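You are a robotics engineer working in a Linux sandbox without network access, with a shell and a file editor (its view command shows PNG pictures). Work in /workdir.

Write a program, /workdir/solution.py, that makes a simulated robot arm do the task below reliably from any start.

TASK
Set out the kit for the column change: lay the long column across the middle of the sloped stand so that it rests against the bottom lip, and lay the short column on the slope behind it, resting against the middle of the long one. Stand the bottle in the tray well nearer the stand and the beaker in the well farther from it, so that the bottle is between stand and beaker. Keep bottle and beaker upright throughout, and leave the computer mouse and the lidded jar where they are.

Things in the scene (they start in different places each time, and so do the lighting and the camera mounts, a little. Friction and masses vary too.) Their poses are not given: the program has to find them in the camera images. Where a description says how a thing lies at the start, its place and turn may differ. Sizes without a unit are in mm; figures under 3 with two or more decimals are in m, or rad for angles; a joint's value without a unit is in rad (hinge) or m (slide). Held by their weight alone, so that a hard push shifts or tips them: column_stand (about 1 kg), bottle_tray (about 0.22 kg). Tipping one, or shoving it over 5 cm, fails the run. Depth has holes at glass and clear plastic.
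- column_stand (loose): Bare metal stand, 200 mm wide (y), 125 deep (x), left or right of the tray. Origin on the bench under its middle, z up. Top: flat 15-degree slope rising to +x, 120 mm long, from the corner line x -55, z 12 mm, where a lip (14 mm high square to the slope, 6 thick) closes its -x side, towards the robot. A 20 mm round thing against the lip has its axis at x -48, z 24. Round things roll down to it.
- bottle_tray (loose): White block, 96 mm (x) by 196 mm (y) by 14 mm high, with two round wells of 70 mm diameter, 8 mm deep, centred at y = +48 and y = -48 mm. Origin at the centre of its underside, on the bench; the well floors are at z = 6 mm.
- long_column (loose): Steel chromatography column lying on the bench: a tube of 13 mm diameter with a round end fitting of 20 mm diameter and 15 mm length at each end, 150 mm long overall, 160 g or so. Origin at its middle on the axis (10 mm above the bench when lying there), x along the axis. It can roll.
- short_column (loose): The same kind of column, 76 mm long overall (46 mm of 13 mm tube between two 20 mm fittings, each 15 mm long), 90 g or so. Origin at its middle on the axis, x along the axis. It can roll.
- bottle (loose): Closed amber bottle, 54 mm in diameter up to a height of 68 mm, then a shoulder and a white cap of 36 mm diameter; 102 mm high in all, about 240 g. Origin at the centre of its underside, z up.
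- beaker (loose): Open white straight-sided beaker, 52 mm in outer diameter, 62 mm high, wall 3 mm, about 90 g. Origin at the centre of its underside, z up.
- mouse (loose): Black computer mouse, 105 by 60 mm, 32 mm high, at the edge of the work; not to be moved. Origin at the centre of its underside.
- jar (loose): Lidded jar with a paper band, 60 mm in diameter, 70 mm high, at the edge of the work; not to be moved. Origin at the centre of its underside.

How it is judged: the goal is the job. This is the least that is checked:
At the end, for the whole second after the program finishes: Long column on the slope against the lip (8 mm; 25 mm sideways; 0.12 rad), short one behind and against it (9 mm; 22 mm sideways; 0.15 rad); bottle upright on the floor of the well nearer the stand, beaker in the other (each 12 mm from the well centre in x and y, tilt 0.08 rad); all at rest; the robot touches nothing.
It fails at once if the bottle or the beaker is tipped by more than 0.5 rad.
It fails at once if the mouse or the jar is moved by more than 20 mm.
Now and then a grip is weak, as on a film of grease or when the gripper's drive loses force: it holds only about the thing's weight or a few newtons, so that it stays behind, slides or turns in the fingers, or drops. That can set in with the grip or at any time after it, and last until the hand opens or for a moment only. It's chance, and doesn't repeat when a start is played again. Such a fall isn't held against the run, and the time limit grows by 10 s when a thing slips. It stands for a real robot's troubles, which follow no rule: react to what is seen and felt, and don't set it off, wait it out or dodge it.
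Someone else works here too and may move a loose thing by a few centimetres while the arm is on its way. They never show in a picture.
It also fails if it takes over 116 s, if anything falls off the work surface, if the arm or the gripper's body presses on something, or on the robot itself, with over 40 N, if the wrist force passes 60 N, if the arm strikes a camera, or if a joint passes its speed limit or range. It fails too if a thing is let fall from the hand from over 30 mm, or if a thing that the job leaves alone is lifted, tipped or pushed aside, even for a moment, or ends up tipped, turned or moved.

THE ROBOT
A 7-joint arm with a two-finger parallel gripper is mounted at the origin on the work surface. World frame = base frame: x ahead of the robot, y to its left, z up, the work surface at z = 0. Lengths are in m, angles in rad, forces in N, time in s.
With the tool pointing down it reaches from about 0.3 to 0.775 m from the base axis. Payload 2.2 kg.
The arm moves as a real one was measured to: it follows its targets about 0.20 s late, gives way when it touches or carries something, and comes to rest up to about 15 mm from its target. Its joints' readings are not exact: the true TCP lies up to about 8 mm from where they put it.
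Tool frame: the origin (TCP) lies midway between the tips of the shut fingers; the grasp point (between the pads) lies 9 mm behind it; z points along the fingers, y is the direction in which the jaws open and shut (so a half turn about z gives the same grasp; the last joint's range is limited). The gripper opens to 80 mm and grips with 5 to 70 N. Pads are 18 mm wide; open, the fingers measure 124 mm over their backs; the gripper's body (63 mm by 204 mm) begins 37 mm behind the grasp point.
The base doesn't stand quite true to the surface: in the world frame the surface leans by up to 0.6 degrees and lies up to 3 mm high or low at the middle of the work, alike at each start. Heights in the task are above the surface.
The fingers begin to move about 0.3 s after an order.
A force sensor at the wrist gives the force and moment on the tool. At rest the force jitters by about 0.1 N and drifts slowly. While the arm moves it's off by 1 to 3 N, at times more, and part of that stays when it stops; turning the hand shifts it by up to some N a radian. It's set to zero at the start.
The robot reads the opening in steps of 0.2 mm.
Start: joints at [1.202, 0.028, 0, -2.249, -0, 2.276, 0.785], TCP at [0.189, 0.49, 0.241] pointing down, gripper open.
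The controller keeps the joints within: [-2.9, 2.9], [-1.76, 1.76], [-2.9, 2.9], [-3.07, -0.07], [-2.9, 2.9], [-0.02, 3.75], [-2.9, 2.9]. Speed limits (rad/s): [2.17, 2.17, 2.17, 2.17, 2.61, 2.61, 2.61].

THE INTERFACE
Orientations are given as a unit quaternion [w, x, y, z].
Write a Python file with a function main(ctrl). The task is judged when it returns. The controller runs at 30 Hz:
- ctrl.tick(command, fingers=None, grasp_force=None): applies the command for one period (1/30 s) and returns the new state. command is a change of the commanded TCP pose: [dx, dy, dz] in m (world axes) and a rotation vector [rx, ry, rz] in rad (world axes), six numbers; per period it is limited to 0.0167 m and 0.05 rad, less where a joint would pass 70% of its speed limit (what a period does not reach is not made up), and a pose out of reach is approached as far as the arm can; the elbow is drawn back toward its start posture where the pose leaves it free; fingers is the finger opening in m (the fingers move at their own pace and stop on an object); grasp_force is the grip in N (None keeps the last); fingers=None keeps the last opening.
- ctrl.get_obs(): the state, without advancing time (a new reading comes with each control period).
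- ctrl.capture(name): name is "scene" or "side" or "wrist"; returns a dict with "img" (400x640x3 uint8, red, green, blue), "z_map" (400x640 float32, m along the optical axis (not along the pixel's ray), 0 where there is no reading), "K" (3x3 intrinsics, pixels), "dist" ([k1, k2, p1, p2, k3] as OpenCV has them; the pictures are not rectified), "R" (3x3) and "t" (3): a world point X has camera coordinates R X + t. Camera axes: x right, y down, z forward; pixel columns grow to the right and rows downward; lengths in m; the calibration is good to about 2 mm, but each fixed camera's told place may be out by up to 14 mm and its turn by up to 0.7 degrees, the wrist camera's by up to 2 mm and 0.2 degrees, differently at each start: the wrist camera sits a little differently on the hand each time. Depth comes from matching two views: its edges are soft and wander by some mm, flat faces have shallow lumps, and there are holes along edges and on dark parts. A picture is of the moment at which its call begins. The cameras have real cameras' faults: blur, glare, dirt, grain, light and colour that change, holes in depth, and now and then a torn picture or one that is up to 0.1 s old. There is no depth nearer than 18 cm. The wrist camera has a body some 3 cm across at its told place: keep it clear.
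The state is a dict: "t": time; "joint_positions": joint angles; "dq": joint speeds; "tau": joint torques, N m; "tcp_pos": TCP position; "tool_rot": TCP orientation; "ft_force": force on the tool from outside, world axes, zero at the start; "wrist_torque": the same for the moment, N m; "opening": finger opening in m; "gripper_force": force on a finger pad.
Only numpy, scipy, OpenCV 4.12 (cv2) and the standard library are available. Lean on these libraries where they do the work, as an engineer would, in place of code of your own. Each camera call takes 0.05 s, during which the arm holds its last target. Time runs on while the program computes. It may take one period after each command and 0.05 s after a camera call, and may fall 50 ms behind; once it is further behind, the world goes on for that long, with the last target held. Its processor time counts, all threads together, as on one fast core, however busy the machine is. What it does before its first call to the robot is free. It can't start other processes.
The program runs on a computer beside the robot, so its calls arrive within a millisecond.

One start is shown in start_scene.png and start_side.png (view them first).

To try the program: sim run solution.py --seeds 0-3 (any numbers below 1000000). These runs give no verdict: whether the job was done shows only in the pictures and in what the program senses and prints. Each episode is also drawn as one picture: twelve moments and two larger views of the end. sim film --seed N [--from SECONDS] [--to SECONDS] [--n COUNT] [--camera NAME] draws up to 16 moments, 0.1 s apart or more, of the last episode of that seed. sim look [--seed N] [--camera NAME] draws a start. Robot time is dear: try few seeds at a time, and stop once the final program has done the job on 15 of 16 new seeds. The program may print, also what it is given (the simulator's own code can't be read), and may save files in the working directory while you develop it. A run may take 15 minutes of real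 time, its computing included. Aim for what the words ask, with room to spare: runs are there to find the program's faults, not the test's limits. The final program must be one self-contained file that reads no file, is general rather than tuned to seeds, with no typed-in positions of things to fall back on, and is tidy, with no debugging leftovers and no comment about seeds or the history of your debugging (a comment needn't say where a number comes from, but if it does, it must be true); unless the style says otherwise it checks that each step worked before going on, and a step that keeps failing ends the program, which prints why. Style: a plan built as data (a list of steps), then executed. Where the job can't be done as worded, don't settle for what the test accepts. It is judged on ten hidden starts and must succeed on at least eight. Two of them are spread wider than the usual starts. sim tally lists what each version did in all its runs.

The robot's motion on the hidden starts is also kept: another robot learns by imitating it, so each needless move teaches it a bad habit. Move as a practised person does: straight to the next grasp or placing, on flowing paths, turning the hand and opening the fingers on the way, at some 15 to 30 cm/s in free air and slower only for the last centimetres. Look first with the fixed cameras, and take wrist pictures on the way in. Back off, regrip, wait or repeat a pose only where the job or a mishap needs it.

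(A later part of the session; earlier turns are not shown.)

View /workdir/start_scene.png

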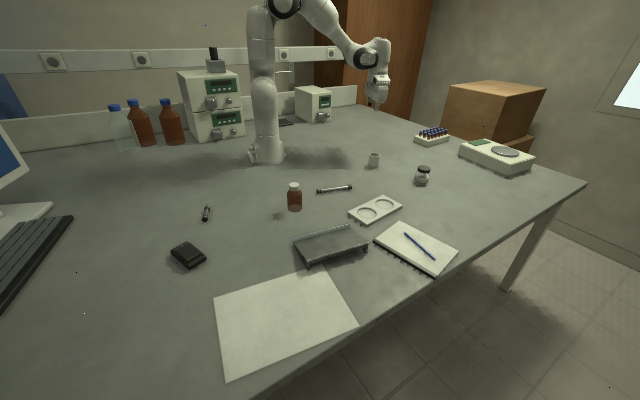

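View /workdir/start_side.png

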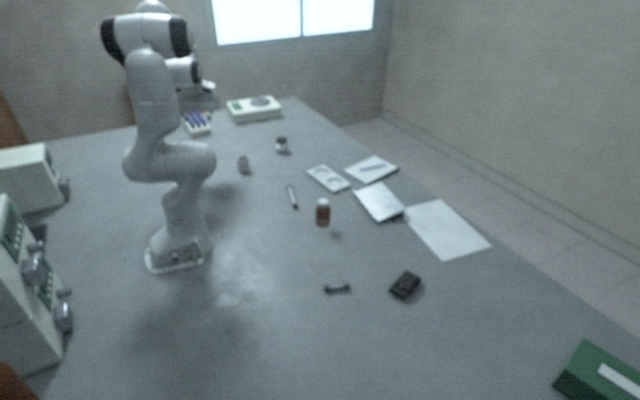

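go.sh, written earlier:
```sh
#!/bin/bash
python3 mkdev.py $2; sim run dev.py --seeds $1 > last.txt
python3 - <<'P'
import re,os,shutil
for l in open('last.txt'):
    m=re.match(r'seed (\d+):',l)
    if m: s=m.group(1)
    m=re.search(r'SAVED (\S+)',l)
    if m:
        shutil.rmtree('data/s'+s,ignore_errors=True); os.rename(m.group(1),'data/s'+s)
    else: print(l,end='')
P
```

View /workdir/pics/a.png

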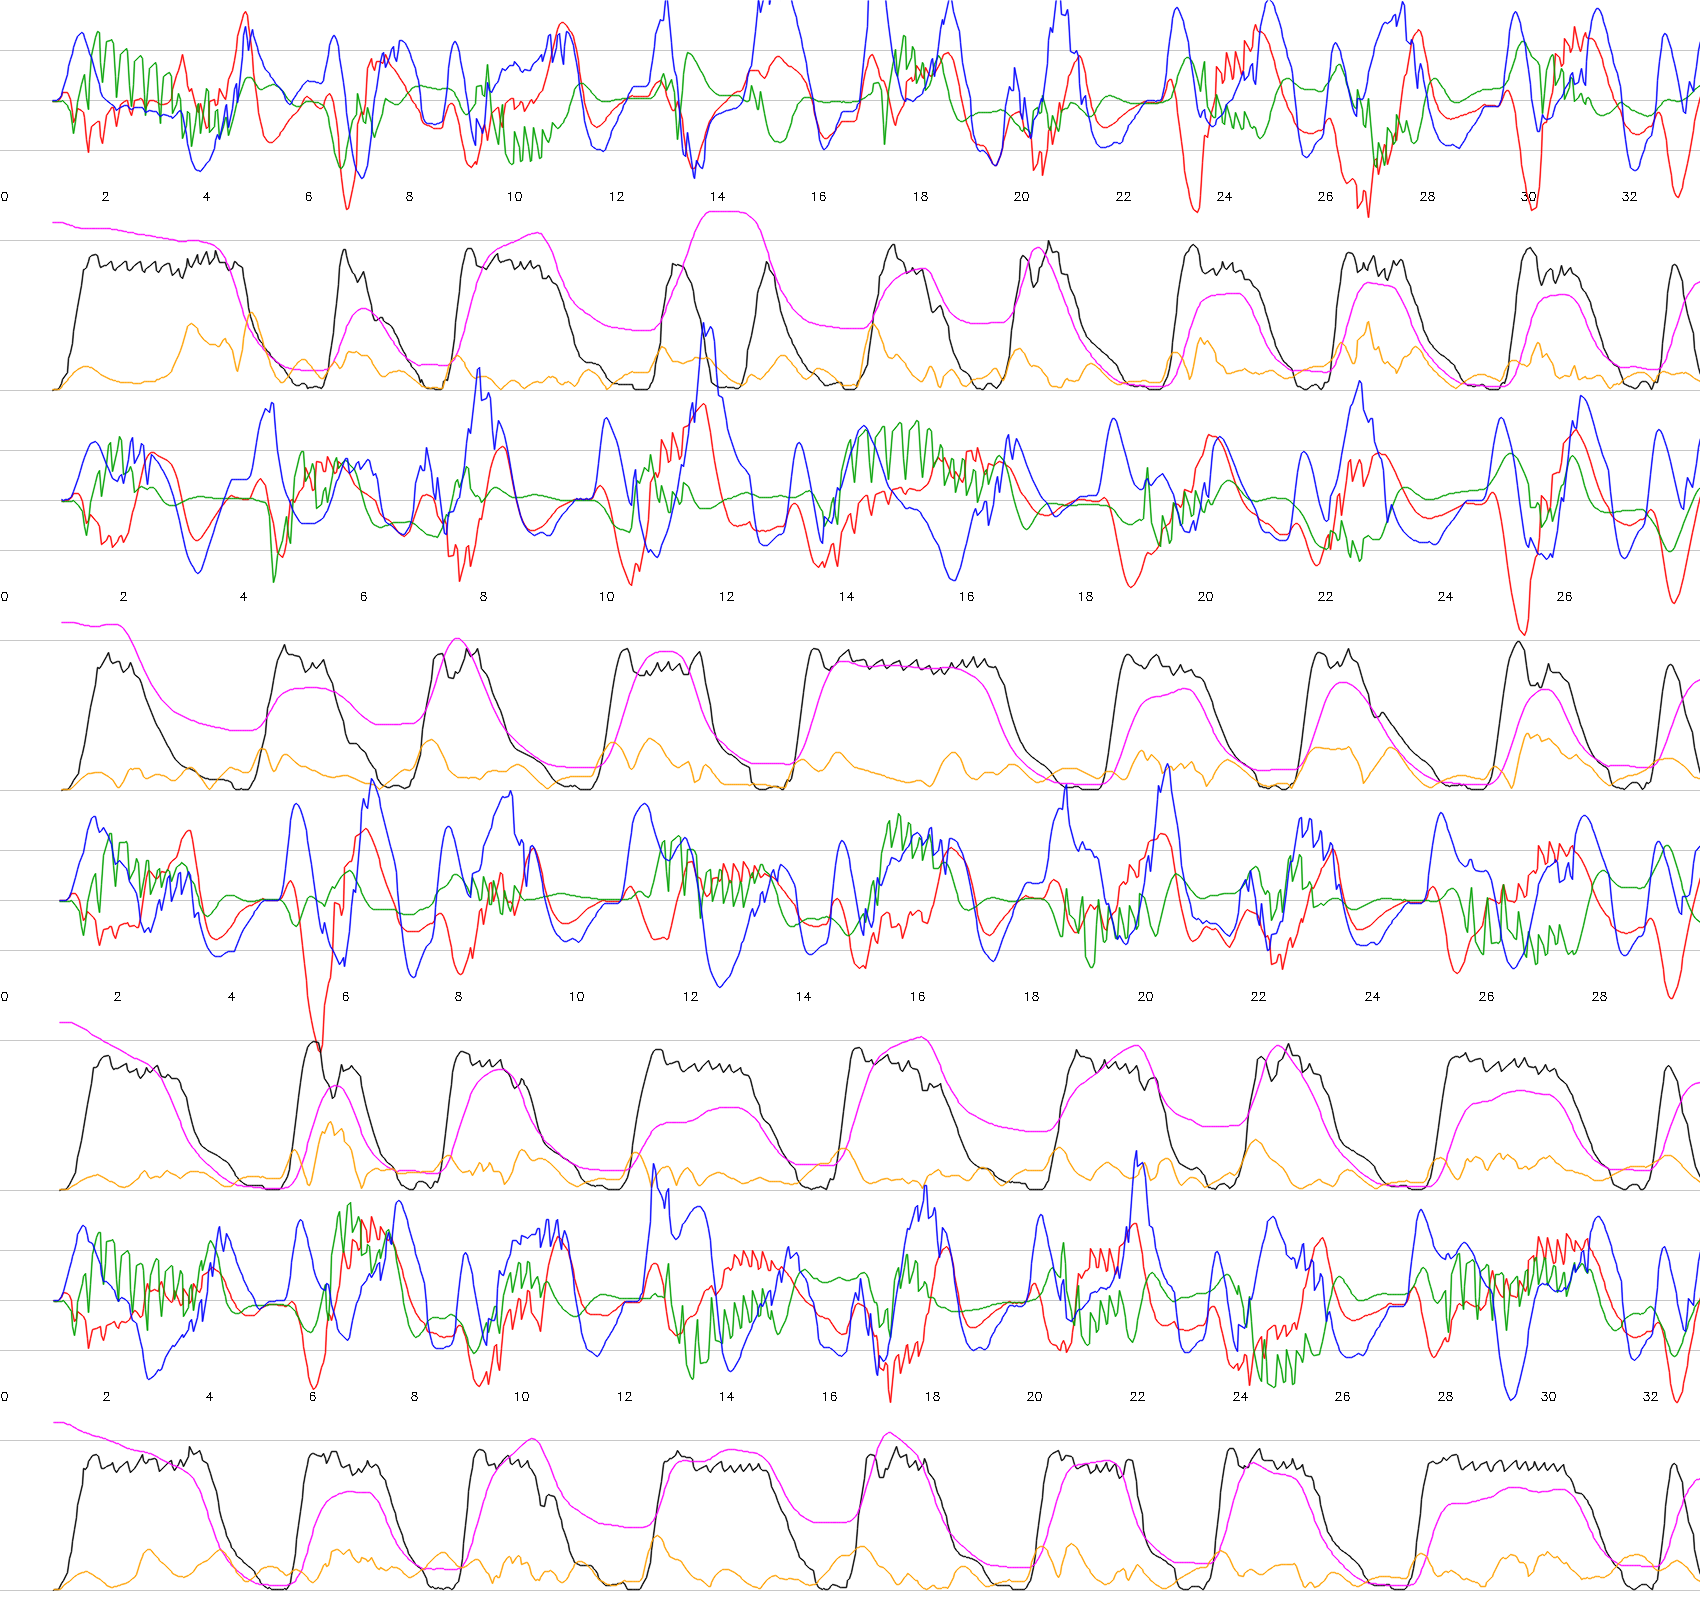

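```bash
cd /workdir && cat lg.py; python3 lg.py 100 11.8 13.6 2; cat mkdev.py; cat go.sh; cat ends.py; sim tally | tail -30
```

```text
import pickle,sys,numpy as np
np.set_printoptions(precision=1,suppress=True,linewidth=220,floatmode='fixed')
L=pickle.load(open('data/s%s/log.pkl'%sys.argv[1],'rb'))
a,b=float(sys.argv[2]),float(sys.argv[3]);st=int(sys.argv[4]) if len(sys.argv)>4 else 1
for i,o in list(enumerate(L))[1::st]:
    if a<=o['t']<=b:
        p=o['tcp_pos']+o['corr'][:3];v=np.linalg.norm(o['tcp_pos']-L[i-1]['tcp_pos'])/(o['t']-L[i-1]['t'])
        print('%.2f'%o['t'],'p',p*1e3,'tgt-p',(o['target'][:3]-p)*1e3,'off',o['offset'][:3]*1e3,'v%3.0f'%(v*1e3),'F',o['ft_force'],'w%.1f g%.1f'%(o['opening']*1e3,o['gripper_force']),o['fingers'])
11.84 p [492.6 121.0  94.3] tgt-p [-2.5 -0.7 -9.3] off [2.2 0.5 2.4] v 47 F [-0.7  0.1 -0.1] w72.1 g0.0 0.0
11.91 p [492.2 121.0  91.7] tgt-p [-2.1 -0.7 -6.7] off [1.8 0.3 1.6] v 37 F [ 0.0  0.3 -0.3] w72.1 g0.0 0.0
11.97 p [491.8 120.9  89.9] tgt-p [-1.7 -0.6 -4.9] off [1.5 0.2 0.9] v 25 F [0.2 0.5 0.2] w72.1 g0.0 0.0
12.04 p [491.4 120.8  88.7] tgt-p [-1.2 -0.4 -3.7] off [1.3 0.2 0.2] v 18 F [ 0.2  0.2 -0.1] w72.1 g0.0 0.0
12.11 p [491.0 120.6  87.8] tgt-p [-0.9 -0.3 -2.8] off [ 1.1  0.1 -0.3] v 13 F [ 0.1 -0.3  0.4] w70.9 g0.0 0.0
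12.18 p [490.7 120.4  87.1] tgt-p [-0.6 -0.1 -2.1] off [ 1.0  0.1 -0.7] v 12 F [-0.4 -0.0  0.8] w65.7 g0.0 0.0
12.24 p [490.5 120.3  86.3] tgt-p [-0.4  0.0 -1.3] off [ 0.9  0.1 -1.0] v 11 F [-0.3 -0.0  0.5] w59.6 g0.0 0.0
12.31 p [490.2 120.2  85.6] tgt-p [-0.1  0.1 -0.6] off [ 0.9  0.1 -1.1] v 12 F [-0.3 -0.0  0.5] w53.1 g0.0 0.0
12.38 p [490.0 120.2  84.8] tgt-p [0.1 0.2 0.2] off [ 0.9  0.1 -1.2] v 12 F [-0.2  0.1  0.3] w46.3 g0.0 0.0
12.44 p [489.8 120.1  84.1] tgt-p [0.3 0.2 0.9] off [ 0.9  0.1 -1.1] v 11 F [0.1 0.7 0.3] w39.6 g0.0 0.0
12.51 p [489.8 120.1  83.7] tgt-p [0.3 0.2 1.3] off [ 1.0  0.2 -1.0] v  3 F [0.1 0.2 0.7] w35.2 g40.0 0.0
12.57 p [489.8 120.1  83.7] tgt-p [0.3 0.2 6.3] off [ 1.0  0.2 -0.8] v  1 F [-0.7  0.1  2.4] w35.2 g40.0 0.0
12.64 p [489.8 120.1  83.7] tgt-p [ 0.3  0.2 12.3] off [ 1.1  0.2 -0.6] v  1 F [-0.8 -0.0  1.9] w35.2 g40.0 0.0
12.71 p [489.8 120.2  83.7] tgt-p [ 0.3  0.2 20.3] off [ 1.1  0.2 -0.4] v  0 F [-0.4 -0.0  1.3] w35.4 g24.5 0.0
12.78 p [489.8 120.1  83.7] tgt-p [ 0.3  0.2 30.5] off [ 1.1  0.3 -0.3] v  1 F [-0.1  0.0 -0.0] w35.6 g19.2 0.0
12.84 p [489.4 120.0  83.9] tgt-p [ 1.7 -3.2 43.5] off [ 1.2  0.3 -0.2] v 11 F [ 0.2  0.2 -2.5] w35.6 g19.0 0.0
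12.91 p [488.8 119.6  85.3] tgt-p [  5.2 -13.0  54.2] off [ 1.3  0.4 -0.0] v 31 F [-0.7  0.2 -3.6] w35.6 g18.9 0.0
13.03 p [488.6 118.3  94.9] tgt-p [ 12.6 -37.1  56.9] off [1.5 0.5 0.2] v 96 F [-0.8  0.7 -3.3] w35.2 g18.9 0.0
13.09 p [489.5 116.7 105.0] tgt-p [ 16.2 -50.9  51.0] off [1.7 0.6 0.3] v164 F [-0.3 -0.7 -0.2] w30.3 g0.0 0.0
13.16 p [491.7 112.9 117.3] tgt-p [ 14.0 -47.1  60.9] off [1.8 0.7 0.5] v207 F [ 0.2  2.3 -0.9] w16.8 g0.0 0.0
13.28 p [497.7  96.9 138.9] tgt-p [  7.9 -31.2  58.8] off [1.8 0.7 0.8] v253 F [-1.1  1.5  1.6] w1.8 g0.0 0.0
13.34 p [501.2  84.3 149.3] tgt-p [  4.5 -18.6  60.7] off [1.7 0.7 1.0] v249 F [-0.2 -0.3 -2.1] w0.4 g0.0 0.0
13.46 p [507.3  66.6 170.9] tgt-p [-1.6 -0.9 57.5] off [1.7 0.2 1.0] v246 F [ 1.5 -0.4 -0.7] w0.4 g0.0 0.0
13.53 p [510.8  62.4 186.1] tgt-p [-5.1  3.4 51.4] off [1.3 0.4 1.0] v238 F [ 1.7 -1.7  0.4] w0.4 g0.0 0.0
# builds dev.py = solution.py + a recorder
import sys
extra=open(sys.argv[1]).read() if len(sys.argv)>1 else ''
open('dev.py','w').write(open('solution.py').read()+'''

import pickle, os, time, traceback
_main = main
class Rec:
    def __init__(s, c): s.c=c; s.log=[]; s.pics=[]; s.job=None; s.hook=None
    def get_obs(s): return s.c.get_obs()
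    def tick(s, cmd, fingers=None, grasp_force=None):
        if s.hook: fingers, grasp_force = s.hook(s, fingers, grasp_force)
        o=s.c.tick(cmd, fingers, grasp_force); a=s.job.arm
        s.log.append(dict(o, target=a.target.copy(), sent=a.sent[-1].copy(), offset=a.offset.copy(), corr=a.correction(), fingers=fingers, held=s.job.scene.held, cmd=np.array(cmd))); return o
    def capture(s, n):
        o=s.c.get_obs(); p=s.c.capture(n)
        s.pics.append(dict(p, name=n, obs=o, held=s.job.scene.held, est={k:(t.pose.copy(),t.seen_at) for k,t in s.job.scene.things.items()})); return p
_init = Job.__init__
def _init2(self, ctrl):
    ctrl.job=self; _init(self, ctrl)
Job.__init__=_init2
HOOK=None
'''+extra+'''
def main(ctrl):
    r=Rec(ctrl); r.hook=HOOK
    try: _main(r)
    except Exception: print(traceback.format_exc())
    D='data/run_%d'%time.time_ns(); os.mkdir(D)
    pickle.dump(r.log,open(D+'/log.pkl','wb'))
    for i,p in enumerate(r.pics): pickle.dump(p,open(D+'/p%03d.pkl'%i,'wb'))
    print('SAVED',D)
''')
#!/bin/bash
python3 mkdev.py $2; sim run dev.py --seeds $1 > last.txt
python3 - <<'P'
import re,os,shutil
for l in open('last.txt'):
    m=re.match(r'seed (\d+):',l)
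    if m: s=m.group(1)
    m=re.search(r'SAVED (\S+)',l)
    if m:
        shutil.rmtree('data/s'+s,ignore_errors=True); os.rename(m.group(1),'data/s'+s)
    else: print(l,end='')
P
import cv2,sys,re,numpy as np
fs=re.findall(r'picture: (\S+)',open('last.txt').read());ims=[]
for f in fs:
    im=cv2.imread(f)[675:];im=cv2.resize(im,None,fx=.7,fy=.7,interpolation=cv2.INTER_AREA);cv2.putText(im,f.split('_')[-1],(5,50),0,.8,(0,0,255),2);ims.append(im)
if len(ims)%2: ims.append(ims[0]*0)
cv2.imwrite('pics/e.png',np.vstack([np.hstack(ims[i:i+2]) for i in range(0,len(ims),2)]))
version 1, probe0.py: 1 runs, on seeds 0; peak wrist force 0 N, highest fall 0 mm, largest shift of a thing to be left alone 0 mm
version 2, probe1.py: 3 runs, on seeds 1-3; peak wrist force 1 N, highest fall 0 mm, largest shift of a thing to be left alone 0 mm
version 3, probe1.py: 3 runs, on seeds 4-6; peak wrist force 1 N, highest fall 0 mm, largest shift of a thing to be left alone 0 mm
version 4, probe2.py: 16 runs, on seeds 10-25; peak wrist force 0 N, highest fall 0 mm, largest shift of a thing to be left alone 0 mm
version 5, dev.py: 2 runs, on seeds 11-12; peak wrist force 10 N, highest fall 72 mm, largest shift of a thing to be left alone 0 mm
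version 6, dev.py: 2 runs, on seeds 13-14; peak wrist force 13 N, highest fall 0 mm, largest shift of a thing to be left alone 0 mm
version 7, dev.py: 4 runs, on seeds 15-18; peak wrist force 9 N, highest fall 0 mm, largest shift of a thing to be left alone 0 mm
version 8, dev.py: 3 runs, on seeds 19-21; peak wrist force 5 N, highest fall 64 mm, largest shift of a thing to be left alone 0 mm
version 9, dev.py: 4 runs, on seeds 19-22; peak wrist force 24 N, highest fall 88 mm, largest shift of a thing to be left alone 0 mm
version 10, dev.py: 3 runs, on seeds 18-20; peak wrist force 23 N, highest fall 82 mm, largest shift of a thing to be left alone 0 mm
version 11, dev.py: 2 runs, on seeds 18-19; peak wrist force 9 N, highest fall 79 mm, largest shift of a thing to be left alone 0 mm
version 12, dev.py: 8 runs, on seeds 100-107; peak wrist force 10 N, highest fall 0 mm, largest shift of a thing to be left alone 0 mm
The program as it stands hasn't run.
```

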